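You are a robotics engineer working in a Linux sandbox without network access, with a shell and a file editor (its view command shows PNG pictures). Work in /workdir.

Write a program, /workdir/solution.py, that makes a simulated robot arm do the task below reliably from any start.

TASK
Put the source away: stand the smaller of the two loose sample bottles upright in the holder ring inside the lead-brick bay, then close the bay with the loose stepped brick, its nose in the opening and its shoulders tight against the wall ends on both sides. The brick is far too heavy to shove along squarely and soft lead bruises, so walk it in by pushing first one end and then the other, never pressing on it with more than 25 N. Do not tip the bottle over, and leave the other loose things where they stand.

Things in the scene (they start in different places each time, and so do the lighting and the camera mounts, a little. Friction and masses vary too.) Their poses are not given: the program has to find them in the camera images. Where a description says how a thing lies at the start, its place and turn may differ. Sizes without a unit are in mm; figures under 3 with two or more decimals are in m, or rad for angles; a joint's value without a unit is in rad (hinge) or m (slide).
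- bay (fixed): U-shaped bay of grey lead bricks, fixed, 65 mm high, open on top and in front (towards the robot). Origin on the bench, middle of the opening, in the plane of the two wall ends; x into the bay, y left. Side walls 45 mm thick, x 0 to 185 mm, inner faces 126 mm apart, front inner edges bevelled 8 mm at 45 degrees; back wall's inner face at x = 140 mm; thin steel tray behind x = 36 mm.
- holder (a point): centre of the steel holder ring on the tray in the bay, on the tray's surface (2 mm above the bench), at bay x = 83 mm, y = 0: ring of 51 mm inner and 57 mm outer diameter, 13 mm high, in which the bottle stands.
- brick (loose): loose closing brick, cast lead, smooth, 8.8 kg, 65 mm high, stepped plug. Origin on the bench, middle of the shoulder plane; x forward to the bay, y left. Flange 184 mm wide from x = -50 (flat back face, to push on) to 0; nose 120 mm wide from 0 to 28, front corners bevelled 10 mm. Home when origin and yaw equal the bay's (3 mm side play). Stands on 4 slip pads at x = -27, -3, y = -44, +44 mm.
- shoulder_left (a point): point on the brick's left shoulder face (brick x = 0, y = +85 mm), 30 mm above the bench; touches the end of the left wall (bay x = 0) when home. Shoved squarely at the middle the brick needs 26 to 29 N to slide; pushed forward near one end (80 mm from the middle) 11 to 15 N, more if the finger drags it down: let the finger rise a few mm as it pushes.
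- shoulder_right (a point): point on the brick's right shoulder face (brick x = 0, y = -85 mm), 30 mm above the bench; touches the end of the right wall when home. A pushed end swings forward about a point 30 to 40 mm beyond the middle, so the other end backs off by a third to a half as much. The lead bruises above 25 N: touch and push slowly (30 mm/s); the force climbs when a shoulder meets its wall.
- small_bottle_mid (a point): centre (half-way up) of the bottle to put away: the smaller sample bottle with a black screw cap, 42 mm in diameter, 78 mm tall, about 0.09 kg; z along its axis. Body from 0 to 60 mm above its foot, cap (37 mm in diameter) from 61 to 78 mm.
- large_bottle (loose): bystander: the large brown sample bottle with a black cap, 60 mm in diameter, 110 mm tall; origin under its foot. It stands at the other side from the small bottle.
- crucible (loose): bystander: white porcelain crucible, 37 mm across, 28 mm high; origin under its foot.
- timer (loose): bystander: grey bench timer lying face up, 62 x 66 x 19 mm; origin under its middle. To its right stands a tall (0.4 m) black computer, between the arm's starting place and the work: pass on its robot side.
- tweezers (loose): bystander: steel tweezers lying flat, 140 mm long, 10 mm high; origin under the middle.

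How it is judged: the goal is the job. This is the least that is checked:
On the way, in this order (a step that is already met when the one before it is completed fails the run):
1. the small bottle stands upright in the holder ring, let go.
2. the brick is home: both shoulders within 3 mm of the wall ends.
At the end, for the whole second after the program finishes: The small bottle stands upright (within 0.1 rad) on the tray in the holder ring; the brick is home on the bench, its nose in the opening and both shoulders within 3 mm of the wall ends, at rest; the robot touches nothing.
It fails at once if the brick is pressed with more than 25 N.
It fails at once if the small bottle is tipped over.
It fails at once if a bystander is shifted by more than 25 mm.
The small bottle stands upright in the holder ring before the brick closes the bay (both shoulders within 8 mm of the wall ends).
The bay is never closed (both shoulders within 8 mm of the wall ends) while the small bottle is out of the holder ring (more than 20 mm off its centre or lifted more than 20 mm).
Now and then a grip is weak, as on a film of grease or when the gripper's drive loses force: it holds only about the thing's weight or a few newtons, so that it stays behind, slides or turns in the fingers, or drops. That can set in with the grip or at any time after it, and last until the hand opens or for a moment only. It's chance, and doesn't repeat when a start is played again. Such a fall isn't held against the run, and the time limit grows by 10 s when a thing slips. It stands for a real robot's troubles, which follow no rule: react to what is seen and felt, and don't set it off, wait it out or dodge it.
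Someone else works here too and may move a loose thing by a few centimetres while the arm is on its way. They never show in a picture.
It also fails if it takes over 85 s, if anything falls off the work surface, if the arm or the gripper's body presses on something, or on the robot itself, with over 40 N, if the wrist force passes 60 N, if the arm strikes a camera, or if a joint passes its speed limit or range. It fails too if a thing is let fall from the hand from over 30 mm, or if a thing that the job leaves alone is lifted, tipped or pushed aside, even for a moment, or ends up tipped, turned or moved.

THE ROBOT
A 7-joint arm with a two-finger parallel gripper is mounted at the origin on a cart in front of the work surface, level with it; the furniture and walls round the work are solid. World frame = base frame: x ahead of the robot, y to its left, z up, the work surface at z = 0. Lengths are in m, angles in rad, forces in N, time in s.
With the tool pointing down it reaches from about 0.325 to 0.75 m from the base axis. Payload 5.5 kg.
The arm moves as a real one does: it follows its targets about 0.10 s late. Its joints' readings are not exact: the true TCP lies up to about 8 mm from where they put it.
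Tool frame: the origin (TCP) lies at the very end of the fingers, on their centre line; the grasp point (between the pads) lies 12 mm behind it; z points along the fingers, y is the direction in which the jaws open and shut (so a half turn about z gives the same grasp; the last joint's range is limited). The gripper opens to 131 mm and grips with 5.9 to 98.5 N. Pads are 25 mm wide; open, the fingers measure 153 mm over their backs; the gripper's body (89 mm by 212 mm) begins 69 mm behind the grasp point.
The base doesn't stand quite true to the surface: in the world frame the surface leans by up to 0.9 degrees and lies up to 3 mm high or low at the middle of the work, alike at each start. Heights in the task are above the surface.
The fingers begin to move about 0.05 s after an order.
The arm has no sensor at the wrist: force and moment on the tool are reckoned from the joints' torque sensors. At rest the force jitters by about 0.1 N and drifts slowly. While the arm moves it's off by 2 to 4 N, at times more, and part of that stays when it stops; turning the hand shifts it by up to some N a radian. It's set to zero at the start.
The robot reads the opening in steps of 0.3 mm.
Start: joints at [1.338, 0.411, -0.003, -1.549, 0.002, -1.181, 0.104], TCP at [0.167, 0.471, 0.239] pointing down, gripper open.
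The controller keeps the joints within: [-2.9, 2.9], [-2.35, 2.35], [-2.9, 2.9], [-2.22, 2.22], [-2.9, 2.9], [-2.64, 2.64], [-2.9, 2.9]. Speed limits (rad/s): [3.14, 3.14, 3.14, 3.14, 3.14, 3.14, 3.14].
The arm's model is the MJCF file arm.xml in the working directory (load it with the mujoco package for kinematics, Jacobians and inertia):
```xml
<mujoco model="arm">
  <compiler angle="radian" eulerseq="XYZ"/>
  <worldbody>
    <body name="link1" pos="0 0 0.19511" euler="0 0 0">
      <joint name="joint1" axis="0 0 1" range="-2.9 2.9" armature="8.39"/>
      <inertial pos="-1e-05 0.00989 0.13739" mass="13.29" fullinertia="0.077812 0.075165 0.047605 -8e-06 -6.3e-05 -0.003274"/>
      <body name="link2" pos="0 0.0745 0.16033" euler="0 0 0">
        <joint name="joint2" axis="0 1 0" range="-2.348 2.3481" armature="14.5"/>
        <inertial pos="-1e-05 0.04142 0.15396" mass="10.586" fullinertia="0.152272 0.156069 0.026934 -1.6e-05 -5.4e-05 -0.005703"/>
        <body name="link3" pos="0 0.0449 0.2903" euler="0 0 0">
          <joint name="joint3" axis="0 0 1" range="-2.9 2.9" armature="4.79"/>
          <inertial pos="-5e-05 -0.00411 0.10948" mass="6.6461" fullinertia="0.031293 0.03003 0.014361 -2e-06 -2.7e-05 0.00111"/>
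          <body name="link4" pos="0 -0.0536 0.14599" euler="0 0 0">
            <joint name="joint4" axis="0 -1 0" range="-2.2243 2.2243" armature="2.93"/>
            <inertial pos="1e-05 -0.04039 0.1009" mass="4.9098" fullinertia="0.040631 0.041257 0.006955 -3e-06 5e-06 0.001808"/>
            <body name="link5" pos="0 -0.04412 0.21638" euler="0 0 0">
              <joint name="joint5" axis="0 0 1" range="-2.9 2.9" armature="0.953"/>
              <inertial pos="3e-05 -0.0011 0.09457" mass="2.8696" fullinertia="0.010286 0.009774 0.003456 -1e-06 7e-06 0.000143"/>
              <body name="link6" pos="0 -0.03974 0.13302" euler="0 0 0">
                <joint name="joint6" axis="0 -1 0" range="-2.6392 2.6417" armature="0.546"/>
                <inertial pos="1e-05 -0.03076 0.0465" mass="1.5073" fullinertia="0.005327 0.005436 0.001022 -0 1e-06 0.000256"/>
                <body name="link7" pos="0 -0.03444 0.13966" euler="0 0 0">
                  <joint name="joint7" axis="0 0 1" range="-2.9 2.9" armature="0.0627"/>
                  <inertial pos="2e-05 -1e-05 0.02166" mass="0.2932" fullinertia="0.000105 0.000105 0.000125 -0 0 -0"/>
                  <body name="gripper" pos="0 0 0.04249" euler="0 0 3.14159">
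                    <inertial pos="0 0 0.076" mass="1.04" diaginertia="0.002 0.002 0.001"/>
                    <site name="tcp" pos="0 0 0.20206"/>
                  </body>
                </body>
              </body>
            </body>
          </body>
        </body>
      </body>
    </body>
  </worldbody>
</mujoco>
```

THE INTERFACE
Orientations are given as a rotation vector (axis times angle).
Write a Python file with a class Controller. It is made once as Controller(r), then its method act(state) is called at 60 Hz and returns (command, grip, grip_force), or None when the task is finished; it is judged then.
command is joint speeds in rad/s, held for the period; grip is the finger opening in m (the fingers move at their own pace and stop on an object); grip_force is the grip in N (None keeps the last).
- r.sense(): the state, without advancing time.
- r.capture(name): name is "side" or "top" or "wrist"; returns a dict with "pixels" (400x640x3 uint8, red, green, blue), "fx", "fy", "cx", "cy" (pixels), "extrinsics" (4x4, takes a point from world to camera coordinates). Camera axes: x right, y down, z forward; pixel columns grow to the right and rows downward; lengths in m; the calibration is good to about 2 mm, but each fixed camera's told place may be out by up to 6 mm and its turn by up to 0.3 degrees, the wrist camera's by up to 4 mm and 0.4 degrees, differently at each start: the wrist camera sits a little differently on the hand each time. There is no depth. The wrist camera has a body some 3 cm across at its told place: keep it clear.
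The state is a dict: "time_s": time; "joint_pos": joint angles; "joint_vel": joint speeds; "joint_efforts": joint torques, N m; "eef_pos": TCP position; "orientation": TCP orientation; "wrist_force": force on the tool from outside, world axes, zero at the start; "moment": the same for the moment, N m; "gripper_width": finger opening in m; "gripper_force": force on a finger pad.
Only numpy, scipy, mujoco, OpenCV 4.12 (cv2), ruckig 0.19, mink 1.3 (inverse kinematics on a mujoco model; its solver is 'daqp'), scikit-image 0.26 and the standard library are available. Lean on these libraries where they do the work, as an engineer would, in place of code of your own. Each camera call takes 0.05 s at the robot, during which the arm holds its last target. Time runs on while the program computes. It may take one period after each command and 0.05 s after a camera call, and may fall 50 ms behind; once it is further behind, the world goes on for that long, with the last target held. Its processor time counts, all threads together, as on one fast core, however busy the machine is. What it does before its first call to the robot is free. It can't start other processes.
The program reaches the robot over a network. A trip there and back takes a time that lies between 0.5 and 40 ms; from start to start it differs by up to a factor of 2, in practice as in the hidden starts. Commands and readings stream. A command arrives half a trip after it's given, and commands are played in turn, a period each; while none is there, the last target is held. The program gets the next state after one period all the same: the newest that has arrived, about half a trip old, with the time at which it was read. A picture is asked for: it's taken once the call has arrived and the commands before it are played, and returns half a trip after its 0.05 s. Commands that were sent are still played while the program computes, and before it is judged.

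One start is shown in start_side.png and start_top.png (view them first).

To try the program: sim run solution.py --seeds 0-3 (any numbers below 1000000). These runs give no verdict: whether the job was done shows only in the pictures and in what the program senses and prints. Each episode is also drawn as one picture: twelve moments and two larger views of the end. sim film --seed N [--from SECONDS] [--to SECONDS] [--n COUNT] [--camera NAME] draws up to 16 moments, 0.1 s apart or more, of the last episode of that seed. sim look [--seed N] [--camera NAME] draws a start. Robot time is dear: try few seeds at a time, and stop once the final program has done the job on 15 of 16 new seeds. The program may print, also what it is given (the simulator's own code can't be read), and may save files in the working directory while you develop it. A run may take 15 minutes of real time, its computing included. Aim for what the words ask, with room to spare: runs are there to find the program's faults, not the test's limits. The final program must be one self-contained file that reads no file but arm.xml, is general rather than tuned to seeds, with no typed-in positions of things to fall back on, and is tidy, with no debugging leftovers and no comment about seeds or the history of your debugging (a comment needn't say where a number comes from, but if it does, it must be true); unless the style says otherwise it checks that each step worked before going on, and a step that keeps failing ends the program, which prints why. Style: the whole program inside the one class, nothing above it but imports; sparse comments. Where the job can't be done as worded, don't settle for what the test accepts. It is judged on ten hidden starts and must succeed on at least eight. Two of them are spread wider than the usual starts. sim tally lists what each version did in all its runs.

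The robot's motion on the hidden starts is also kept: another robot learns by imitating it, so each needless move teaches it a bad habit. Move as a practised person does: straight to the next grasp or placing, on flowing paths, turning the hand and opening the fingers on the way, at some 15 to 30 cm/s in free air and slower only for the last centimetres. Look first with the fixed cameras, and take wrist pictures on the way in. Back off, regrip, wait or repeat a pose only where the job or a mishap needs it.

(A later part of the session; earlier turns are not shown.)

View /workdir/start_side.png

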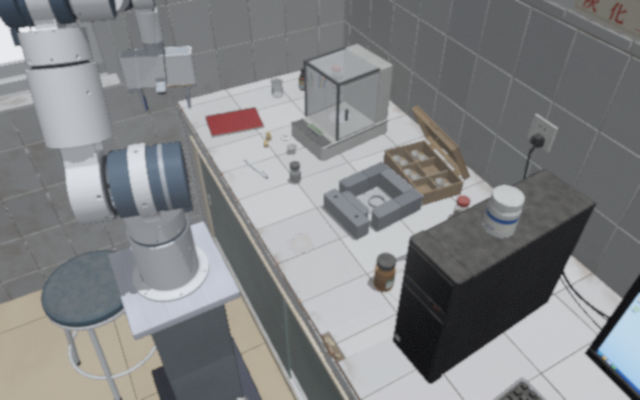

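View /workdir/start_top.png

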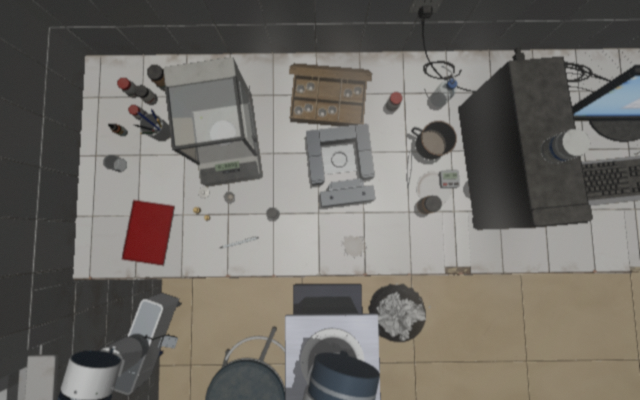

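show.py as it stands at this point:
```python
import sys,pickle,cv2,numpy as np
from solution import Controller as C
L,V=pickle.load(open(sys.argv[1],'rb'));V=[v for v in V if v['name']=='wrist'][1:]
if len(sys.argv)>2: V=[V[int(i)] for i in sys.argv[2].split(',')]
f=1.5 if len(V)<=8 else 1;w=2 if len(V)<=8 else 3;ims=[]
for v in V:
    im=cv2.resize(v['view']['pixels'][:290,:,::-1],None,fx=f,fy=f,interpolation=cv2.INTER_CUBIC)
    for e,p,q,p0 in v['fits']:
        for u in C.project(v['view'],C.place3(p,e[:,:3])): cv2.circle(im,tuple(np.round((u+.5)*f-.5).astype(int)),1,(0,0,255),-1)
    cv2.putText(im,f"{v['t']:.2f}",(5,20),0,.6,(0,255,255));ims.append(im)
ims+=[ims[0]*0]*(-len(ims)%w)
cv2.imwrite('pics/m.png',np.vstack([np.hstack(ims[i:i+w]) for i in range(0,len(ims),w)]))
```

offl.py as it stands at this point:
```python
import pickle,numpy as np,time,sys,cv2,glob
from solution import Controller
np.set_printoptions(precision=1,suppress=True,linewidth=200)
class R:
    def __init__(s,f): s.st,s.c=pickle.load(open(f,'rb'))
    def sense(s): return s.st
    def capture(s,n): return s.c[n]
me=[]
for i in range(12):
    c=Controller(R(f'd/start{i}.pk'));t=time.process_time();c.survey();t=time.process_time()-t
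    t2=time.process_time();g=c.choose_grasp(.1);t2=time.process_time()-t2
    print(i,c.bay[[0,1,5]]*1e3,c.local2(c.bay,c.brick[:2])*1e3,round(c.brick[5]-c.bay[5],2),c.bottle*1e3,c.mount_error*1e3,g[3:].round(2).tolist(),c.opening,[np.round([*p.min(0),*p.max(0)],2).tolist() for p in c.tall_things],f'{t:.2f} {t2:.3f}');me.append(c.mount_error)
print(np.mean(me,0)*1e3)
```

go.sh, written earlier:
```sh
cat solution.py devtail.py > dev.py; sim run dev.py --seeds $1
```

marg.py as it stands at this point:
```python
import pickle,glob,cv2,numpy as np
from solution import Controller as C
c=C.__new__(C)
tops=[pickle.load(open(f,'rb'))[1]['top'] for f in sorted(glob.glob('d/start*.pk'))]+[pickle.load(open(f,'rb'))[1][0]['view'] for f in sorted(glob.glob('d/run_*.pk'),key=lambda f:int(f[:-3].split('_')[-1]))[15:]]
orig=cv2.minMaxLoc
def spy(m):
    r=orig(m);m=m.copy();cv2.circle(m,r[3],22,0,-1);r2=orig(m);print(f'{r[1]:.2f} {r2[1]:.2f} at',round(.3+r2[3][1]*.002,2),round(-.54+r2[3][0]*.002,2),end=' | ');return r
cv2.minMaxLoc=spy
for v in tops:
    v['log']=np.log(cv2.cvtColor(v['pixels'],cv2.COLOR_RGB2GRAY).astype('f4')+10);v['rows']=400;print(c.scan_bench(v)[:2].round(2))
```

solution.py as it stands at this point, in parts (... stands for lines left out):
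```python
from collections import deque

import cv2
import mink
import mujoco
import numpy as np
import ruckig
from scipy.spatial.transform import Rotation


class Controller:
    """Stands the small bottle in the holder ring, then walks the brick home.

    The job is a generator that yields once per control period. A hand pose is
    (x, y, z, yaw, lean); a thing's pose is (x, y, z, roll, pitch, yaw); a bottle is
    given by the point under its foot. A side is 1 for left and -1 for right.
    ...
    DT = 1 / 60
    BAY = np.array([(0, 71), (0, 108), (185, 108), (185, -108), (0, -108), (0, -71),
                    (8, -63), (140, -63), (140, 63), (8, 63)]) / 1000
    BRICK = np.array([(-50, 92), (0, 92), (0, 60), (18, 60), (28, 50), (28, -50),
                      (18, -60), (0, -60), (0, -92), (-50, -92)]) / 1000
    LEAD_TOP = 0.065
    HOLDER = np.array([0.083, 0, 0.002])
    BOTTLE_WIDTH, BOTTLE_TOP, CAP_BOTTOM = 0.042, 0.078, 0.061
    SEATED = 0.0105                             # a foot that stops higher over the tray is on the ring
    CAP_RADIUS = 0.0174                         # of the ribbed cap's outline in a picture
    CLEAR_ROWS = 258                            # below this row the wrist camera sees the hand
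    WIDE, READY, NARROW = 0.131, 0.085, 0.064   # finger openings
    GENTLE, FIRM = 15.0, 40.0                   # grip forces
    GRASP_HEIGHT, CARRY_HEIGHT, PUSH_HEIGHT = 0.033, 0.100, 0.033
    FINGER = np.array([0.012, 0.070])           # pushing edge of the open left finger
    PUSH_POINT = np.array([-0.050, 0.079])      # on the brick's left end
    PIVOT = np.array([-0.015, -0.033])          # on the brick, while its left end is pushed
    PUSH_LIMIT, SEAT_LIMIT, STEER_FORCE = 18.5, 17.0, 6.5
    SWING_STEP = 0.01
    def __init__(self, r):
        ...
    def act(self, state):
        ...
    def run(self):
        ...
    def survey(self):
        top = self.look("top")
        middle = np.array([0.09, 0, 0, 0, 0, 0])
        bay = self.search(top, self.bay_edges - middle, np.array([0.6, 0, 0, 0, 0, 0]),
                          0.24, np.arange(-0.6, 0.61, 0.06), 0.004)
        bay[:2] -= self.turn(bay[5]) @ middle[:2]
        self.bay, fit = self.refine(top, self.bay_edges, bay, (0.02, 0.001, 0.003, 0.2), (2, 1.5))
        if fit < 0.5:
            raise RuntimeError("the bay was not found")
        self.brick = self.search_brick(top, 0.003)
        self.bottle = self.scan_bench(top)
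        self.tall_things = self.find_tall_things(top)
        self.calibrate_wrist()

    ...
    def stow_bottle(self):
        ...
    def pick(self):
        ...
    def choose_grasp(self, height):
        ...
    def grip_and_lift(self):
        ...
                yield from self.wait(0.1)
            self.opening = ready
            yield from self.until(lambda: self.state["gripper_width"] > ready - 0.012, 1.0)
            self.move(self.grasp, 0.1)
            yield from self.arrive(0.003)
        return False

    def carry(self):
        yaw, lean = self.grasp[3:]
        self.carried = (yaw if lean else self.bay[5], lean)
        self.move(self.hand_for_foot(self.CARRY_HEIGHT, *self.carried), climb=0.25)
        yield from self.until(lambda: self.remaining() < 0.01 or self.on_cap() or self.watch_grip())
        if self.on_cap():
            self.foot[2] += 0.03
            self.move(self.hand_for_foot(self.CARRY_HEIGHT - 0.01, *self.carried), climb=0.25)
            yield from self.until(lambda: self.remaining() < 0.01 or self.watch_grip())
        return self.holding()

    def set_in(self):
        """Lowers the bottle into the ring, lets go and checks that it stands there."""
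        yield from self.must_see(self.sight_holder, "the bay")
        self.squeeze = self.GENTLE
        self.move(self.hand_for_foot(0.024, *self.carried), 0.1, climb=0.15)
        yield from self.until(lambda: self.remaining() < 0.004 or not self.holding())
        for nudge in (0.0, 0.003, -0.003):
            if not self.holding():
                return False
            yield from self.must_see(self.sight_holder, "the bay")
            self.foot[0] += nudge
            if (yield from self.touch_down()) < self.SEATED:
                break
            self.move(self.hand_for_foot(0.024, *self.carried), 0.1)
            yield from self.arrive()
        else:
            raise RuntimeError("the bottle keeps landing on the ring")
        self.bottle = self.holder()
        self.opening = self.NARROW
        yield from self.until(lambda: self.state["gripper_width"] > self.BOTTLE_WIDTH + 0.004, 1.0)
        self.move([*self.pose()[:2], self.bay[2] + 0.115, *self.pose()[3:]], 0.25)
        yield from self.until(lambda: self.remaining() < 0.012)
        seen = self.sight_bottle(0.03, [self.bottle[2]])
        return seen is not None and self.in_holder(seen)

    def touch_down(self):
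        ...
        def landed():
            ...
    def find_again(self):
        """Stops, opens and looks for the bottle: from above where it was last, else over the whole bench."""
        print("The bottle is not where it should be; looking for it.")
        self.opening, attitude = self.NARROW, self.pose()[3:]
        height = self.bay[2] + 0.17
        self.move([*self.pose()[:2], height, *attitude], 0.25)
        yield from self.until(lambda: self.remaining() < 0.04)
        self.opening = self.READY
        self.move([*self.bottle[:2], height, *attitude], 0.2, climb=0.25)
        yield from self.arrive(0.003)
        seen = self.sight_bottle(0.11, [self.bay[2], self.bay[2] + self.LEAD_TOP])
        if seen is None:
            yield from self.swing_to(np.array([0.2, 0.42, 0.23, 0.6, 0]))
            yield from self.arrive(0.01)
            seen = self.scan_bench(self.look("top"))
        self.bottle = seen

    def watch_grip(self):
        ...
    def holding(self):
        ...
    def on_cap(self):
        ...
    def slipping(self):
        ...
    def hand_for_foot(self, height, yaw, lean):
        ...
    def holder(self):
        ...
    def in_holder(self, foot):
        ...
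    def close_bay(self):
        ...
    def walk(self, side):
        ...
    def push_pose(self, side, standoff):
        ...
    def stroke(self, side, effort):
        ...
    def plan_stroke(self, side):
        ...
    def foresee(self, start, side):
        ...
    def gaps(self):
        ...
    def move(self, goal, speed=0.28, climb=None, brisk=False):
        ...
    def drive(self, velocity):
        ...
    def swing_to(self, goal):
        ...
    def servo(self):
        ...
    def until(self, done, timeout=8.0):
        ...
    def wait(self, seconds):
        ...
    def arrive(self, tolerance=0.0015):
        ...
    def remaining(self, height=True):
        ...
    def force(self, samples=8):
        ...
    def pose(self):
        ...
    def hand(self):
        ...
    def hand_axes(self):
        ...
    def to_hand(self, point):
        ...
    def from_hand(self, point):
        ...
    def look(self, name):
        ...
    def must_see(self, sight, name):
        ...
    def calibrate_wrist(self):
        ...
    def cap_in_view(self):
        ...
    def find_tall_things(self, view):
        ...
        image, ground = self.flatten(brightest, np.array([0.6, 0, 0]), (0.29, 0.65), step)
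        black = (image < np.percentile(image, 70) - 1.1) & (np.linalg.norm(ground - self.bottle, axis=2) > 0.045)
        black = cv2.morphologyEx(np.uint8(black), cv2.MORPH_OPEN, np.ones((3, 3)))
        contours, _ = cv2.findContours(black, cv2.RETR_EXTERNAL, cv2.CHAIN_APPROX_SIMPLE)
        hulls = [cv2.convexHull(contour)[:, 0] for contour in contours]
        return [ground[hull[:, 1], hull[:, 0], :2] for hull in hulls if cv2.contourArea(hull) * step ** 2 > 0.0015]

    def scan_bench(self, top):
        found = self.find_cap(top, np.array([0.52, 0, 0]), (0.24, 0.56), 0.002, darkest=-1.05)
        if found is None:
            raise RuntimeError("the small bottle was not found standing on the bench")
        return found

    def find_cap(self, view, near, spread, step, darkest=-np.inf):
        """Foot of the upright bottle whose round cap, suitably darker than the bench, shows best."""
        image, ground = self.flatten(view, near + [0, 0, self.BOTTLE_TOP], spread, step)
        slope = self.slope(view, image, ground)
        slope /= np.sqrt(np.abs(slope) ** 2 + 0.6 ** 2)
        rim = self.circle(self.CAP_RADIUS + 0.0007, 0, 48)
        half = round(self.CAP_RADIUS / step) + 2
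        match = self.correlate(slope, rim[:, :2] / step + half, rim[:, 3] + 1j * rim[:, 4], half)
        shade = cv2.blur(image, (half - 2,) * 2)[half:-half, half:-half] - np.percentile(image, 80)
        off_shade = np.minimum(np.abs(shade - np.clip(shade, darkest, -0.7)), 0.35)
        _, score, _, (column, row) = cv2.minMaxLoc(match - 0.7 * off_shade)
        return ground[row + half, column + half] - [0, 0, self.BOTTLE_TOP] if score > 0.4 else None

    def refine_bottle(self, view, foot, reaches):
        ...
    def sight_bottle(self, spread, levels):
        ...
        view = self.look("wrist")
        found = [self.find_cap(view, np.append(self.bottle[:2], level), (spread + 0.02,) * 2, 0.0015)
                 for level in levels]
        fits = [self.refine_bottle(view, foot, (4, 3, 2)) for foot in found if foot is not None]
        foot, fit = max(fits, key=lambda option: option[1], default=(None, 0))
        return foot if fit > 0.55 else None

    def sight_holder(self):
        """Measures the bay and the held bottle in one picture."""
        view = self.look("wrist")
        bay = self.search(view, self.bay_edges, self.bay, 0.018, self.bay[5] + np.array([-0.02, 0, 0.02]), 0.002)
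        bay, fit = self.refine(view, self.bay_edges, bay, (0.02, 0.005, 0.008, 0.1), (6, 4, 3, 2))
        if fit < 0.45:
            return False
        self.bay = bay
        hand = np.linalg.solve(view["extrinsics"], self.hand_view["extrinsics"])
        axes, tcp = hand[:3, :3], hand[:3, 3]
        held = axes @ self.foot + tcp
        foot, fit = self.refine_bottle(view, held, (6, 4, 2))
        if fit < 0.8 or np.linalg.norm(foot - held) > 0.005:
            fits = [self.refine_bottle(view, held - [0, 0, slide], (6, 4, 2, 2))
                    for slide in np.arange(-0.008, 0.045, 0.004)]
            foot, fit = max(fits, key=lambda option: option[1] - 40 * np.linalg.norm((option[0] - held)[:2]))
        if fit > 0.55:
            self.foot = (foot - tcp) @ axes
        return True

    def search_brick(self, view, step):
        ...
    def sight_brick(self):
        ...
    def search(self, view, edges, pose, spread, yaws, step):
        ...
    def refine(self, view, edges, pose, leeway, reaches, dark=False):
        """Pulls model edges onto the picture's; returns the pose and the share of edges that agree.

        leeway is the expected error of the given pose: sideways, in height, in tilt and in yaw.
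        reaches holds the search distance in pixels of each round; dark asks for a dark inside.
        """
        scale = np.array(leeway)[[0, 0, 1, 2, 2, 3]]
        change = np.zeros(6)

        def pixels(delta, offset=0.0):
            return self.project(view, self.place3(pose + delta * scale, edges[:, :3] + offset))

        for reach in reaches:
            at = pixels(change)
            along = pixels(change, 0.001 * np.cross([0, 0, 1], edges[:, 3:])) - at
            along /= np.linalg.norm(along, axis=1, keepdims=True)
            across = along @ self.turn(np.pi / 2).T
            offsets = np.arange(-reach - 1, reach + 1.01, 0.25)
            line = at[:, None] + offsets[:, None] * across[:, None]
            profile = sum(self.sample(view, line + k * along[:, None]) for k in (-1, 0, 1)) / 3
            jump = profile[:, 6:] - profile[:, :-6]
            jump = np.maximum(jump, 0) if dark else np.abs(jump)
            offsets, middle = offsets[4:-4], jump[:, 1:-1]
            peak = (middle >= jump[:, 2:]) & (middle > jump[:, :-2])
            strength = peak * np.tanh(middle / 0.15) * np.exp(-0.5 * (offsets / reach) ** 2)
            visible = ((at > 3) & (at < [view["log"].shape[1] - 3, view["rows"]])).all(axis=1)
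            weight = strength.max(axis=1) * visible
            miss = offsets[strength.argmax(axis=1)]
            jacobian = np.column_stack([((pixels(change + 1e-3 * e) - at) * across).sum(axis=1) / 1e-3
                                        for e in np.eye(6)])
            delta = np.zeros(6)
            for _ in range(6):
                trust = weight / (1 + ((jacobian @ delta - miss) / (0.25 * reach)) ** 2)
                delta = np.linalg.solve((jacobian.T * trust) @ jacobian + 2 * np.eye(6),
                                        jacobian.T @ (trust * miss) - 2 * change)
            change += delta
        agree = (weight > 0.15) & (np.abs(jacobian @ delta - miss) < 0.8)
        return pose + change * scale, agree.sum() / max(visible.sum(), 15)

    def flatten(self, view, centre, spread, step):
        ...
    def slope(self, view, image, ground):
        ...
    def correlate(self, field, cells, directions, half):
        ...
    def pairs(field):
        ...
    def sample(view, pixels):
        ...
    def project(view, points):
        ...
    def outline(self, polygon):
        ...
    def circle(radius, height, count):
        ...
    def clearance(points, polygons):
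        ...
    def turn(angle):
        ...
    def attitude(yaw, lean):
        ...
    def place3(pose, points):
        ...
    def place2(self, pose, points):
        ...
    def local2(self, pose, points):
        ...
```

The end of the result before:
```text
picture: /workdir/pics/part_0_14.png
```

```bash
cd /workdir; export OMP_NUM_THREADS=1; python - <<'E'
s=open('solution.py').read()
def rep(a,b):
    global s
    assert s.count(a)==1,(s.count(a),a);s=s.replace(a,b)
a=s.index("    def carry(self):");b=s.index("    def set_in(self):")
s=s[:a]+'''    def carry(self):
        """Goes across first and outwards last, clear of what stands beside the bay."""
        yaw, lean = self.grasp[3:]
        self.carried = (yaw if lean else self.bay[5], lean)
        across = self.hand_for_foot(self.CARRY_HEIGHT, *self.carried)
        across[0] -= 0.8 * max(across[0] - self.pose()[0], 0)
        self.move(across, climb=0.25)
        yield from self.until(lambda: self.watch_grip() or self.on_cap() or self.remaining(height=False) < 0.085)
        if not self.on_cap():
            self.move(self.hand_for_foot(self.CARRY_HEIGHT, *self.carried), climb=0.25)
            yield from self.until(lambda: self.watch_grip() or self.on_cap() or self.remaining() < 0.006)
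        if self.on_cap() and self.holding():
            self.foot[2] += 0.03
            self.move(self.hand_for_foot(self.CARRY_HEIGHT - 0.01, *self.carried), climb=0.25)
            yield from self.until(lambda: self.watch_grip() or self.remaining() < 0.006)
        return self.holding()

'''+s[b:]
rep("Stops, opens and looks for the bottle: from above where it was last, else over the whole bench.","Stops, opens and looks for the bottle from above where it was last.")
rep('''        self.move([*self.bottle[:2], height, *attitude], 0.2, climb=0.25)
        yield from self.arrive(0.003)
        seen = self.sight_bottle(0.11, [self.bay[2], self.bay[2] + self.LEAD_TOP])
        if seen is None:
            yield from self.swing_to(np.array([0.2, 0.42, 0.23, 0.6, 0]))
            yield from self.arrive(0.01)
            seen = self.scan_bench(self.look("top"))
        self.bottle = seen
''','''        self.move([*(self.bottle[:2] - [0.02, 0]), height, *attitude], 0.2, climb=0.25)
        yield from self.arrive(0.003)
        for _ in range(2):
            seen = self.sight_bottle(0.11, [self.bay[2], self.bay[2] + self.LEAD_TOP])
            if seen is not None:
                self.bottle = seen
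                return
            yield from self.wait(0.7)
        raise RuntimeError("the bottle is not to be seen standing upright")
''')
a=s.index("    def scan_bench(self");b=s.index("    def find_cap(self")
s=s[:a]+s[b:]
rep('''        self.bottle = self.scan_bench(top)
''','''        self.bottle = self.find_cap(top, np.array([0.52, 0, 0]), (0.24, 0.56), 0.002, darkest=-1.05)
        if self.bottle is None:
            raise RuntimeError("the small bottle was not found")
''')
open('solution.py','w').write(s)
E
sh go.sh 20-25 > log1.txt; grep -v " brick \[" log1.txt | cut -c1-190; grep -B2 Done log1.txt | grep brick | cut -c1-70
```

```text
seed 20: ran (31.62 s, 0.14 s of it while the program computed)
  peaks (forces smoothed over 0.04 s; joint_speed as a share of its limit): {'wrist_N': 19.3, 'joint_speed': 0.38}; upsets: ['small_bottle was moved 26 mm at 2.6 s']
  printed:
    0.00 survey bay [590.5 -81.3  -0.1   0.    0.1   4.9] bottle [ 412. -288.    0.] mount [ 0.5 -0.5  0. ]
    3.44 bottle [ 394.2 -263.4   -0.8] [0.98] hand [ 411.6 -272.3  134.6]
    3.91 bottle [ 394.2 -263.6   -0.9] [0.98] hand [ 401.5 -274.5  118.5]
    7.23 holder True [674.9 -66.2   2.3] [10.9 -5.2  6.2] foot [-0.5  0.3 32.2] [0.95, 0.96]
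    7.95 holder True [674.6 -66.2   2.4] [21.3 -2.3  3.9] foot [-0.3  0.4 31.5] [0.84, 1.0]
    9.13 down [ 0.9 -0.4  3.3]
    9.73 bottle [675.  -66.6   4.5] [0.94] hand [672.3 -67.2  75.7]
    Done: the bottle is in the holder and the bay is closed.
    d/run_592_12438.pk
seed 21: ran (33.08 s, 0.13 s of it while the program computed)
  peaks (forces smoothed over 0.04 s; joint_speed as a share of its limit): {'wrist_N': 20.13, 'joint_speed': 0.33}
  printed:
    0.00 survey bay [ 541.7   67.5    0.1    0.    -0.1 -100.3] bottle [ 434. -374.    0.] mount [ 0.5 -2.1  0. ]
    3.48 bottle [ 431.9 -378.8   -2.2] [1.0] hand [ 435.1 -287.2  142.5]
    3.91 bottle [ 432.9 -379.4   -1.6] [0.98] hand [ 433.8 -368.8  123.6]
    7.92 holder True [617.6  61.4   3.5] [   1.    -4.4 -102.5] foot [ 0.3  0.4 31.6] [0.84, 1.0]
    8.62 holder True [617.6  61.7   3.4] [   0.6   -5.2 -102.8] foot [ 0.6  0.5 31. ] [0.85, 1.0]
    9.72 down [0.6 1.8 3.5]
    10.34 bottle [617.5  63.8   4.7] [0.94] hand [614.3  60.7  75.5]
    Done: the bottle is in the holder and the bay is closed.
    d/run_533_12440.pk
seed 22: ran (29.11 s, 0.08 s of it while the program computed)
  peaks (forces smoothed over 0.04 s; joint_speed as a share of its limit): {'wrist_N': 18.98, 'joint_speed': 0.37}
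  printed:
    0.00 survey bay [587.7 -41.2   0.2  -0.1  -0.2  32.9] bottle [536. 342.   0.] mount [1.1 0.5 0. ]
    1.68 bottle [532.2 353.7   6.6] [0.95] hand [452.2 366.7 154.8]
    2.23 bottle [533.  353.4   2.4] [1.0] hand [531.2 346.1 118.2]
    5.88 holder True [672.4 -28.1   0.1] [ 2.6 -7.5 35.2] foot [-0.1  0.  32.4] [0.85, 0.96]
    6.62 holder True [672.3 -27.9  -0.5] [ 4.8 -9.9 34.1] foot [ 0.4  0.3 31.8] [0.83, 0.96]
    7.85 down [ 1.  -0.3  2.9]
    8.47 bottle [672.5 -28.    0.3] [0.96] hand [669.1 -29.4  70.3]
    Done: the bottle is in the holder and the bay is closed.
    d/run_588_12442.pk
seed 23: ran (29.25 s, 0.16 s of it while the program computed)
  peaks (forces smoothed over 0.04 s; joint_speed as a share of its limit): {'wrist_N': 19.55, 'joint_speed': 0.37}; upsets: ['small_bottle was moved 27 mm at 1.2 s']
  printed:
    0.00 survey bay [580.4 -96.9   0.1  -0.1  -0.1 -99.5] bottle [466. 188.   0.] mount [0.5 0.5 0. ]
    1.77 bottle [482.7 217.3   7.1] [0.93] hand [403.3 245.1 153.1]
    2.49 bottle [483.7 218.    4.3] [0.98] hand [483.8 205.9 103.9]
    5.98 holder True [663.5 -94.9   3.9] [  1.2  -4.  -99.1] foot [ 0.8  0.7 31.1] [0.94, 0.96]
    6.69 holder True [663.7 -94.3   3.1] [   3.2   -4.6 -101. ] foot [ 1.3  0.5 30. ] [0.91, 0.96]
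    7.97 down [ 0.3 -1.6  2.5]
    8.61 bottle [663.3 -95.6   4.1] [0.94] hand [660.6 -92.3  76.2]
    Done: the bottle is in the holder and the bay is closed.
    d/run_580_12443.pk
seed 24: ran (8.1 s, 0.07 s of it while the program computed)
  peaks (forces smoothed over 0.04 s; joint_speed as a share of its limit): {'wrist_N': 2.76, 'joint_speed': 0.23}; upsets: ['small_bottle was moved 35 mm at 3.3 s']
  printed:
    0.00 survey bay [584.4  74.8   0.1  -0.   -0.1  -4.7] bottle [ 508. -426.    0.] mount [-2.7 -3.7  0. ]
    4.00 bottle None [0.32] hand [ 507.5 -411.3  134.8]
    4.16 bottle None [0.27] hand [ 506.9 -428.3  134.4]
    The bottle is not where it should be; looking for it.
    4.77 bottle None [0.23, 0.23] hand [ 490.7 -426.8  170.6]
    5.56 bottle None [0.27, 0.29] hand [ 488.  -426.6  169.6]
    Stopped: the bottle is not to be seen standing upright.
    d/run_584_12471.pk
seed 25: ran (32.47 s, 0.13 s of it while the program computed)
  peaks (forces smoothed over 0.04 s; joint_speed as a share of its limit): {'wrist_N': 18.73, 'joint_speed': 0.32}
  printed:
    0.00 survey bay [517.6 -39.2   0.   -0.    0.  -27.7] bottle [ 500. -270.    0.] mount [-2.1  1.1  0. ]
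    3.48 bottle [ 508.8 -267.5   -0.7] [0.95] hand [ 499.1 -258.4  134.6]
    3.89 bottle [ 508.7 -267.4   -1.5] [0.97] hand [ 507.4 -267.7  126. ]
    6.89 holder True [606.4 -32.1   1.6] [  2.4  -5.3 -34.3] foot [ 0.   0.5 31.8] [0.86, 1.0]
    7.61 holder True [606.3 -32.1   1.1] [  4.6  -6.4 -34.9] foot [ 0.7  0.7 30.9] [0.86, 1.0]
    8.74 down [0.9 0.6 4.2]
    9.36 bottle [606.6 -31.    2.9] [0.92] hand [602.9 -32.6  74.6]
    Done: the bottle is in the holder and the bay is closed.
    d/run_522_12474.pk
seed 20 drawn, picture: /workdir/pics/film_36_20.png
seed 21 drawn, picture: /workdir/pics/film_36_21.png
seed 22 drawn, picture: /workdir/pics/film_36_22.png
seed 23 drawn, picture: /workdir/pics/film_36_23.png
seed 24 drawn, picture: /workdir/pics/film_36_24.png
seed 25 drawn, picture: /workdir/pics/film_36_25.png
6 run
    29.55 brick [ 0.7 -0.2 -8.8  0.4] gaps [-1.4  0.1] bay [591.  -68.
    30.17 brick [-0.3 -0.  -6.7  1.1] gaps [-0.3  0.8] bay [591.5 -68.
    31.02 brick [ 0.3 -0.  -2.6  1.3] gaps [-0.6 -0.1] bay [ 533.8   6
    31.63 brick [ 0.1  0.1 -3.   1.4] gaps [-0.4  0.1] bay [ 533.5   6
    27.07 brick [ 0.8  0.2 -5.   1. ] gaps [-1.2 -0.3] bay [587.8 -32.
    27.70 brick [ 0.   0.2 -6.8  1.4] gaps [-0.6  0.6] bay [588.1 -32.
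    27.12 brick [ 0.7  0.  -7.9  1.3] gaps [-1.4 -0. ] bay [579.3 -87.
    27.76 brick [-0.3  0.1 -8.9  1.6] gaps [-0.4  1.1] bay [579.6 -88.
    30.40 brick [ 0.6 -0.2 -8.3  0.8] gaps [-1.3  0.1] bay [521.6 -30.
    31.02 brick [-0.7 -0.2 -9.4  1. ] gaps [-0.1  1.5] bay [522.4 -31.
```

```bash
cd /workdir; python show.py d/run_584_12471.pk; grep -A22 "seed 20: ran" log1.txt | grep brick | cut -c1-190;  grep -A22 "seed 25: ran" log1.txt | grep brick | cut -c1-190
```

View /workdir/pics/m.png

View /workdir/pics/film_36_24.png

```text
    10.63 brick [-31.8  -6.5 174.    0. ] gaps [46.6 17.1] bay [591.3 -67.4  -0.2   3.3] [0.93, 0.93] 
    11.45 brick [-32.3  -6.3 173.2   1.1] gaps [46.9 17.6] bay [592.1 -68.6  -0.2   3.1] [0.76, 0.97] 
    13.85 brick [-27.9  -1.  311.5   0.9] gaps [54.   1.9] bay [592.1 -69.   -0.3   3.1] [0.69, 0.95] side -1 [0] blocked True max 18.2 med [10.8  5.6 -0.3]
    16.78 brick [-16.2  -4.1 -81.9  -0.1] gaps [ 9.2 23.1] bay [591.6 -68.3  -0.4   2.8] [0.6, 0.91] side 1 [0] blocked False max 12.3 med [8.4 4.5 0.8]
    19.41 brick [ -9.3   1.2 108.9   0.2] gaps [18.5  0.1] bay [591.7 -68.3   0.1   2.8] [0.67, 0.83] side -1 [0] blocked True max 17.2 med [10.1  4.2 -0.3]
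    21.98 brick [ -4.7  -0.4 -67.8   0.1] gaps [-1.1 10.4] bay [591.  -68.2  -0.4   2.9] [0.68, 0.77] side 1 [0] blocked True max 18.1 med [8.7 3.4 0.9]
    24.46 brick [-2.1  0.4 34.4  0. ] gaps [ 5.  -0.8] bay [591.5 -68.1   0.1   3. ] [0.7, 0.79] side -1 [0] blocked True max 19.8 med [ 9.  -3.5 -0.2]
    26.29 brick [ -0.4  -0.5 -21.8   0.2] gaps [-1.4  2.3] bay [590.9 -68.2  -0.3   2.5] [0.67, 0.83] side 1 [0] blocked True max 18.3 med [8.5 1.8 0.1]
    28.01 brick [0.3 0.1 7.8 0.2] gaps [ 0.3 -1. ] bay [591.4 -68.1   0.1   2.7] [0.71, 0.81] side -1 [0] blocked True max 18.3 med [ 9.6 -2.2  0.5]
    29.55 brick [ 0.7 -0.2 -8.8  0.4] gaps [-1.4  0.1] bay [591.  -68.2  -0.3   2.6] [0.69, 0.86] side 1 [0] blocked True max 18.3 med [12.6  2.7 -1.5]
    30.17 brick [-0.3 -0.  -6.7  1.1] gaps [-0.3  0.8] bay [591.5 -68.4  -0.4   3.2] [0.68, 0.95] 
    10.26 brick [-35.1  -5.5 108.6   0.1] gaps [44.3 25.9] bay [522.4 -30.5  -1.  -34.1] [0.86, 0.79] 
    11.06 brick [-35.8  -5.7 107.5   0.4] gaps [44.9 26.7] bay [523.1 -31.6  -0.5 -34.5] [0.76, 0.89] 
    13.82 brick [-28.9   1.7 329.6   0.3] gaps [56.4  1.4] bay [522.9 -31.5  -0.5 -34.4] [0.69, 0.95] side -1 [0] blocked True max 18.6 med [12.   6.   0.4]
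    18.04 brick [ -15.7   -3.9 -174.5    0.5] gaps [ 0.9 30.4] bay [522.5 -30.8  -1.  -34.2] [0.7, 0.77] side 1 [0] blocked True max 17.4 med [9.8 1.4 0.9]
    20.89 brick [-6.3  2.1 73.   0.8] gaps [12.5  0.1] bay [522.6 -31.1  -0.7 -33.7] [0.75, 0.86] side -1 [0] blocked False max 15.2 med [12.4  2.8  0.8]
    22.48 brick [-6.3  1.6 58.4  0.7] gaps [11.2  1.3] bay [522.5 -31.   -0.8 -33.5] [0.69, 0.84] side 1 [0] blocked True max 18.8 med [14.6 -2.4 -2.6]
    24.13 brick [-5.9  1.7 75.6  0.8] gaps [12.4 -0.5] bay [522.9 -31.2  -0.5 -33.3] [0.74, 0.8] side -1 [0] blocked True max 17.6 med [13.3 -4.6 -1.4]
    26.60 brick [ -2.4  -1.  -30.5   0.7] gaps [-0.2  5. ] bay [522.7 -30.9  -0.7 -33.3] [0.75, 0.77] side 1 [0] blocked True max 18.2 med [11.8 -4.2 -0.6]
    28.70 brick [ 0.1  0.2 18.2  0.8] gaps [ 1.5 -1.6] bay [521.9 -31.1  -0.6 -33.5] [0.74, 0.84] side -1 [0] blocked True max 17.1 med [13.2  2.6 -0.3]
    30.40 brick [ 0.6 -0.2 -8.3  0.8] gaps [-1.3  0.1] bay [521.6 -30.9  -0.8 -33.3] [0.7, 0.84] side 1 [0] blocked True max 18.2 med [11.6  1.6  0.3]
    31.02 brick [-0.7 -0.2 -9.4  1. ] gaps [-0.1  1.5] bay [522.4 -31.1  -0.8 -33. ] [0.74, 0.81]
```

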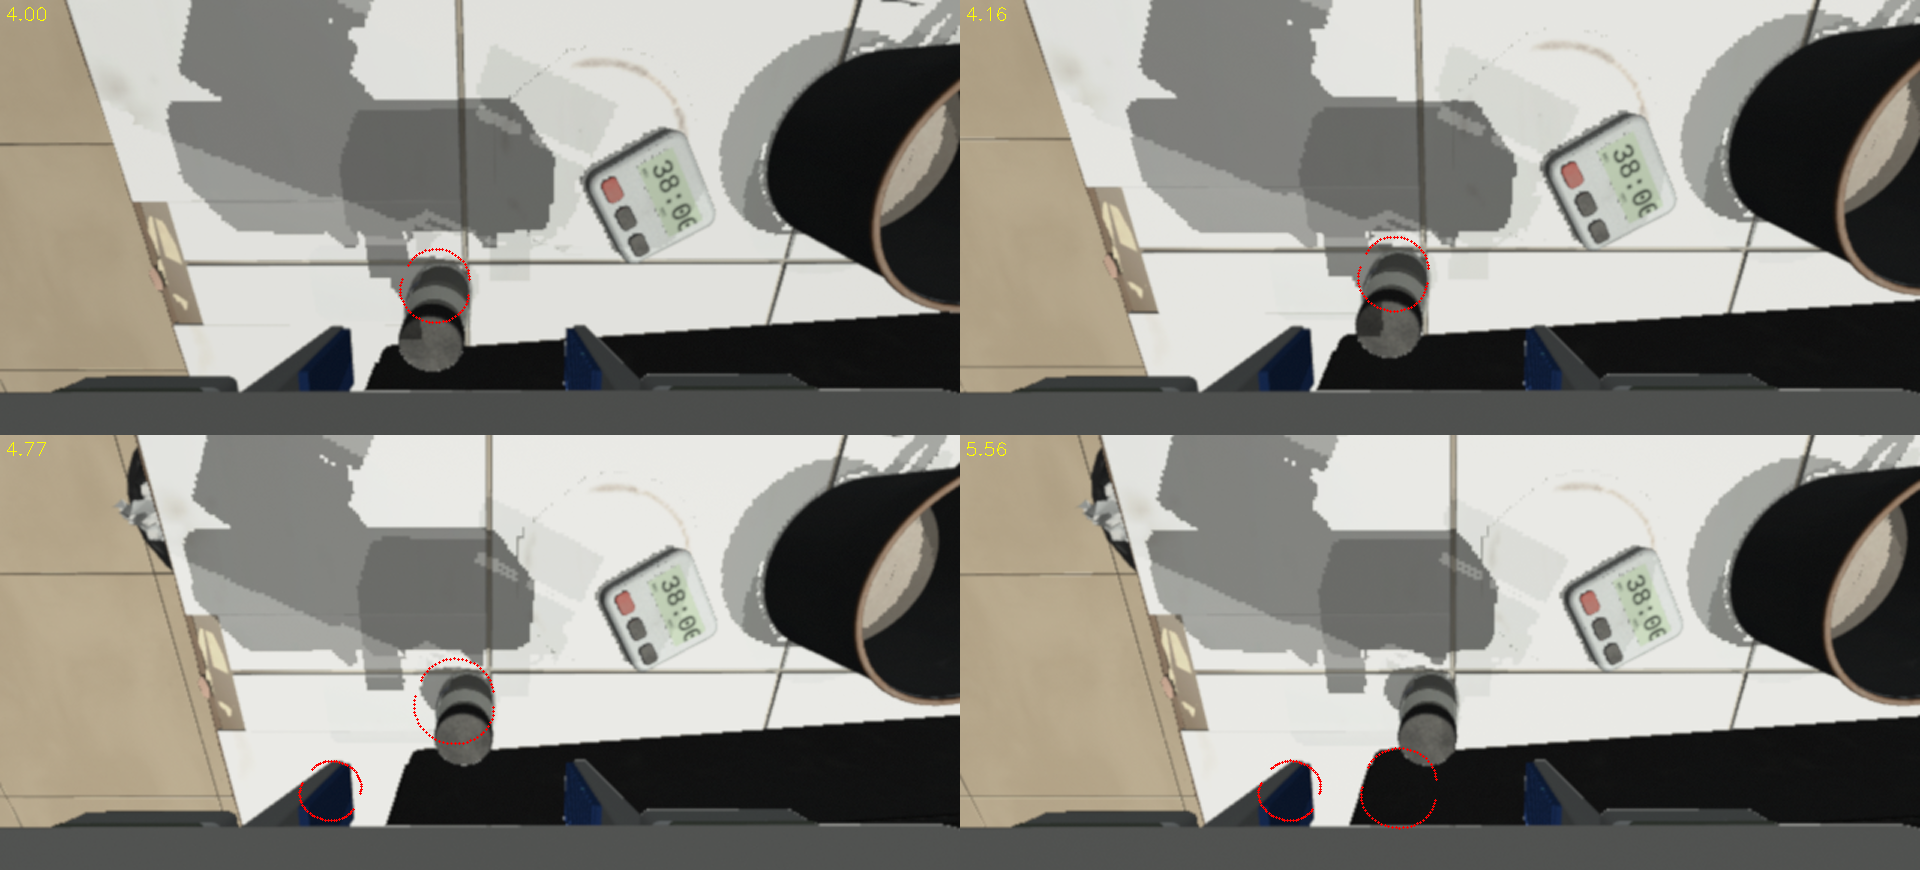

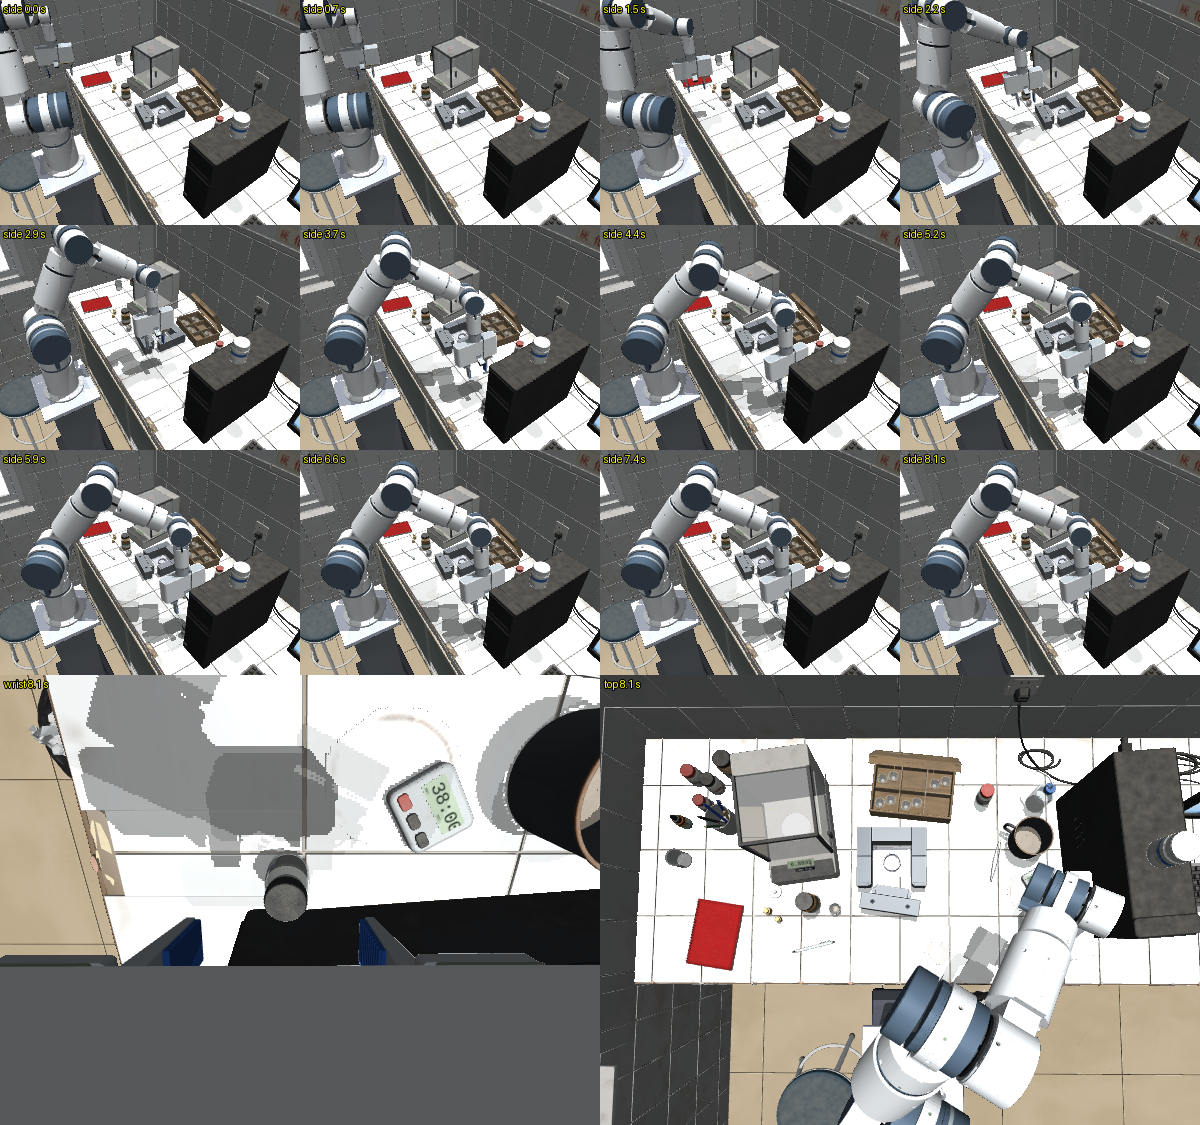

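```bash
cd /workdir; export OMP_NUM_THREADS=1; cp solution.py sol_a.py; python - <<'E'
s=open('solution.py').read()
def rep(a,b):
    global s
    assert s.count(a)==1,(s.count(a),a);s=s.replace(a,b)
a=s.index("    def find_cap(self");b=s.index("    def sight_holder(self")
s=s[:a]+'''    def find_caps(self, view, near, spread, step, from_afar=False):
        """Feet of the likeliest upright bottles around a point, best first.

        From afar the cap is a dark spot of known shade on the bench. Close up it is a
        sharp circle, which may stand out against something darker.
        """
        image, ground = self.flatten(view, near + [0, 0, self.BOTTLE_TOP], spread, step)
        slope = self.slope(view, image, ground)
        slope /= np.sqrt(np.abs(slope) ** 2 + (0.6 if from_afar else 0.4) ** 2)
        rim = self.circle(self.CAP_RADIUS + 0.0007 * from_afar, 0, 48)
        half, power = round(self.CAP_RADIUS / step) + 2, 1 if from_afar else 2
        match = self.correlate(slope ** power, rim[:, :2] / step + half, (rim[:, 3] + 1j * rim[:, 4]) ** power, half)
        shade = cv2.blur(image, (half - 2,) * 2)[half:-half, half:-half] - np.percentile(image, 80)
        shades = (-1.05, -0.7) if from_afar else (-np.inf, -0.55)
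        match -= 0.7 * np.minimum(np.abs(shade - np.clip(shade, *shades)), 0.35)
        peaks = peak_local_max(match, 3, threshold_abs=0.3, num_peaks=3, exclude_border=False)
        return [ground[row + half, column + half] - [0, 0, self.BOTTLE_TOP] for row, column in peaks]

    def refine_bottle(self, view, foot, reaches):
        """Fits the cap's outline: its lower rim on the side that faces the camera, else its top."""
        rim = self.circle(self.CAP_RADIUS, self.BOTTLE_TOP - 0.0005, 60)
        eye = np.linalg.inv(view["extrinsics"])[:3, 3]
        facing = ((eye - foot - rim[:, :3]) * rim[:, 3:]).sum(axis=1) > 0
        rim[facing, 2] = self.CAP_BOTTOM
        pose, fit = self.refine(view, rim, np.append(foot, [0, 0, 0]), (0.02, 0.004, 1e-4, 1e-4),
                                reaches, dark=facing[:, None])
        return pose[:3], fit

    def sight_bottle(self, spread, levels):
        """The bottle, if the wrist camera sees it standing on one of the levels near its last place."""
        view = self.look("wrist")
        fits = [self.refine_bottle(view, foot, (4, 3, 2)) for level in levels
                for foot in self.find_caps(view, np.append(self.bottle[:2], level), (spread + 0.02,) * 2, 0.0015)]
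        foot, fit = max(fits, key=lambda option: option[1], default=(None, 0))
        return foot if fit > 0.65 else None

'''+s[b:]
rep('''        self.bottle = self.find_cap(top, np.array([0.52, 0, 0]), (0.24, 0.56), 0.002, darkest=-1.05)
        if self.bottle is None:
            raise RuntimeError("the small bottle was not found")
''','''        bottles = self.find_caps(top, np.array([0.52, 0, 0]), (0.24, 0.56), 0.002, from_afar=True)
        if not bottles:
            raise RuntimeError("the small bottle was not found")
        self.bottle = bottles[0]
''')
rep("jump = np.maximum(jump, 0) if dark else np.abs(jump)","jump = np.where(dark, np.maximum(jump, 0), np.abs(jump))")
rep("dark asks for a dark inside.","dark marks edges dark inside.")
rep("import Rotation\n","import Rotation\nfrom skimage.feature import peak_local_max\n")
open('solution.py','w').write(s)
E
cat > capt.py <<'E'
import pickle,glob,cv2,numpy as np,time
from solution import Controller as C
np.set_printoptions(precision=1,suppress=True,linewidth=200)
c=C.__new__(C);rng=np.random.default_rng(0)
for f in sorted(glob.glob('d/run_*.pk'),key=lambda f:int(f[:-3].split('_')[-1]))[3:]:
    L,V=pickle.load(open(f,'rb'))
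    for v in V[2:]:
        if v['name']!='wrist' or not v['fits'] or len(v['fits'][0][0])!=60: continue
        w=v['view'];w['log']=np.log(cv2.cvtColor(w['pixels'],cv2.COLOR_RGB2GRAY).astype('f4')+10)
        e,p,q,p0=max(v['fits'],key=lambda a:a[2]);t=time.time()
        r=[c.refine_bottle(w,x,(4,3,2)) for x in c.find_caps(w,np.r_[p[:2]+rng.uniform(-.03,.03,2),0],(.09,.09),.0015)];t=time.time()-t
        b=max(r,key=lambda a:a[1],default=(p[:3]*0,0));riv=max([x[1] for x in r if np.linalg.norm(x[0]-b[0])>.004],default=0)
        d=(b[0]-p[:3])*1e3
        if abs(d).max()>1.2 or b[1]<.85 or riv>.55: print(f,f"{v['t']:.1f} old {q:.2f} new {b[1]:.2f} rival {riv:.2f}",d,b[0]*1e3,len(r),f'{t:.3f}')
        else: print('.',end='')
E
python capt.py; python offl.py | cut -c1-75
cat > stat.py_ <<'E'
import pickle,glob,numpy as np,re
from solution import Controller as C
c=C.__new__(C);o=[]
for f in sorted(glob.glob('d/run_*.pk'),key=lambda f:int(f[:-3].split('_')[-1])):
    if int(f[:-3].split('_')[-1])<11000: continue
    L,V=pickle.load(open(f,'rb'))
    P=[(v['fits'][0][1],v['fits'][1][1]) for v in V[2:] if len(v['fits'])==2 and len(v['fits'][0][0])>200 and len(v['fits'][1][0])>200 and len(v['fits'][0][0])!=len(v['fits'][1][0])] or [(v['fits'][0][1],v['fits'][1][1]) for v in V[2:] if len(v['fits'])==2 and len(v['fits'][1][0])>100]
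    S=[np.r_[c.local2(b,k[:2]),k[5]-b[5]] for k,b in P]
    for a,b in zip(S,S[1:]):
        if abs(a[2]-b[2])>.13:
            side=int(np.sign(a[2]-b[2]));st=c.foresee(a,side)[0];p=(complex(*b[:2])-complex(*a[:2]))/(np.exp(1j*a[2])-np.exp(1j*b[2]))*1e3
            o.append((round(side*st,2),round(p.real),round(abs(p.imag)),side,round(abs(a[2]-b[2]),2),round(a[0]*1e3)))
for r in sorted(o):print(*r)
E
python - < stat.py_
```

```text
d/run_598_9332.pk 3.5 old 0.87 new 0.85 rival 0.60 [-0. -0. -0.] [ 594.7 -357.    -2.4] 3 0.009
........d/run_596_9337.pk 3.7 old 0.95 new 1.00 rival 0.80 [0.2 0.  0.7] [ 554.1 -202.3   -3.2] 2 0.006
.d/run_573_9371.pk 3.3 old 0.97 new 0.97 rival 0.60 [0.  0.  0.1] [ 544.1 -280.4   -0.5] 2 0.006
..d/run_490_9374.pk 1.7 old 0.93 new 0.92 rival 0.67 [-0.   0.   0.1] [421.8 170.8   1.4] 3 0.008
..d/run_575_9378.pk 3.7 old 0.18 new 0.32 rival 0.28 [-0.2  0.9  0.2] [ 449.6 -391.2   -0.5] 3 0.007
.d/run_613_9401.pk 3.8 old 0.98 new 1.00 rival 0.57 [0.1 0.  0.2] [ 564.  -257.9   -0.3] 2 0.006
..d/run_573_11337.pk 4.6 old 1.00 new 1.00 rival 0.33 [0.  0.4 1.2] [ 454.7 -427.    -4.5] 3 0.007
d/run_573_11337.pk 10.8 old 0.94 new 0.91 rival 0.57 [-0.   0.  -0.2] [658.   35.1   3.3] 2 0.006
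d/run_495_11338.pk 1.6 old 0.67 new 0.70 rival 0.25 [ 0.   0.1 -0. ] [518.9 346.    0.3] 2 0.006
d/run_495_11338.pk 2.1 old 0.97 new 0.97 rival 0.57 [-0.   0.  -0.1] [518.9 347.7  -0.3] 2 0.006
d/run_495_11338.pk 7.8 old 0.74 new 0.91 rival 0.52 [ 0.4 -0.1  1.5] [ 579.2 -103.8    1.8] 3 0.007
.......d/run_499_12351.pk 2.4 old 0.45 new 0.95 rival 0.30 [-1.6  0.3 -2.7] [531.9 339.5   4.4] 2 0.006
d/run_499_12351.pk 2.8 old 1.00 new 0.98 rival 0.62 [-0.3  0.1 -1.2] [531.8 339.4   4.6] 2 0.006
.d/run_499_12351.pk 6.2 old 0.98 new 0.98 rival 0.27 [-0.3 -0.  -1.3] [564.1 215.7   2.7] 3 0.007
d/run_499_12351.pk 7.1 old 1.00 new 0.95 rival 0.60 [-0.3  0.  -1.1] [564.2 215.8   3.1] 2 0.006
......d/run_533_12440.pk 10.3 old 0.94 new 0.92 rival 0.60 [-0.2  0.1 -0.8] [617.3  63.9   3.9] 3 0.007
.d/run_588_12442.pk 2.2 old 1.00 new 1.00 rival 0.42 [-0.4  0.1 -1.5] [532.6 353.4   0.9] 3 0.007
d/run_588_12442.pk 8.5 old 0.96 new 1.00 rival 0.58 [0.  0.  0.1] [672.5 -28.    0.3] 2 0.006
.d/run_580_12443.pk 2.5 old 0.98 new 0.95 rival 0.00 [-0.4  0.2 -1.3] [483.2 218.1   2.9] 1 0.005
.d/run_584_12471.pk 4.0 old 0.32 new 0.98 rival 0.37 [ -4.1 -32.7  -2.5] [ 487.3 -449.7   -3. ] 3 0.007
d/run_584_12471.pk 4.2 old 0.27 new 0.98 rival 0.58 [ -4.4 -30.6  -2.8] [ 487.4 -449.9   -3.4] 3 0.007
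d/run_584_12471.pk 4.8 old 0.23 new 0.30 rival 0.30 [ 3.2 -1.7  0.6] [ 403.9 -489.5    0.6] 2 0.006
d/run_584_12471.pk 5.6 old 0.29 new 1.00 rival 0.38 [ 11.2  -2.3 -67.3] [ 487.3 -449.5   -1.7] 3 0.007
.d/run_522_12474.pk 3.9 old 0.97 new 0.98 rival 0.62 [ 0.  -0.   0.1] [ 508.7 -267.4   -1.4] 2 0.006
.0 [ 523.4    1.7 -125.3] [-28.5   4.5] 0.08 [ 576. -302.    0.] [1.6 1.6 0.
1 [589.8 -54.9 104.1] [-31.   -0.9] -0.04 [522. 206.   0.] [-2.7  1.1  0. ]
2 [ 598.1    0.4 -101.1] [-31.3   3.9] -0.16 [ 578. -348.    0.] [0.5 2.1 0
3 [589.6   1.9  23.4] [-34.   -0.1] -0.12 [ 464. -220.    0.] [ 0.5 -1.1  0
4 [593.2 -48.8 -54.5] [-33.8  -2.7] -0.16 [ 548. -204.    0.] [ 1.1 -3.7  0
5 [ 613.3   16.9 -108.9] [-30.7  -2. ] -0.12 [534. 278.   0.] [ 0.5 -1.6  0
6 [573.3 -90.5 -24.3] [-28.1   3.3] -0.08 [ 542. -286.    0.] [ 1.6 -0.5  0
7 [492.3 -38.3 -64.8] [-34.4   6.4] 0.12 [428. 162.   0.] [-0.5 -0.5  0. ] 
8 [575.5  19.8  67. ] [-28.   -0.8] -0.04 [ 440. -440.    0.] [-1.1  0.   0
9 [618.1 -48.4  63.8] [-30.4   8.4] 0.16 [ 582. -246.    0.] [1.1 0.  0. ] 
10 [518.5 -27.9 -88.7] [-30.5  -5.2] 0.12 [520. 220.   0.] [-2.1  1.6  0. ]
11 [ 487.9 -102.5 -113.6] [-34.7   6.6] -0.12 [514. 338.   0.] [1.6 2.1 0. 
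[0.2 0.1 0. ]
-1.0 -31 38 1 0.19 -34
-1.0 -30 40 -1 0.14 -32
-1.0 -29 36 1 0.35 -31
-1.0 -29 39 1 0.15 -30
-1.0 -29 40 1 0.18 -30
-1.0 -28 34 1 0.32 -19
-1.0 -28 36 1 0.29 -22
-1.0 -27 37 -1 0.14 -8
-1.0 -27 37 -1 0.19 -16
-1.0 -26 32 1 0.16 -16
-1.0 -26 35 -1 0.27 -28
-1.0 -26 36 -1 0.25 -16
-1.0 -26 38 -1 0.22 -36
-0.48 -25 34 1 0.22 -14
0.08 -14 28 -1 0.34 -19
0.13 -14 26 1 0.22 -12
0.41 -11 28 -1 0.21 -11
0.62 -9 26 1 0.18 -9
0.88 -8 25 1 0.18 -10
0.98 -7 29 -1 0.18 -12
1.0 -13 26 -1 0.32 -30
1.0 -13 26 1 0.5 -29
1.0 -12 29 1 0.39 -28
1.0 -10 28 -1 0.43 -24
1.0 -9 29 -1 0.49 -28
1.0 -8 27 -1 0.32 -25
```

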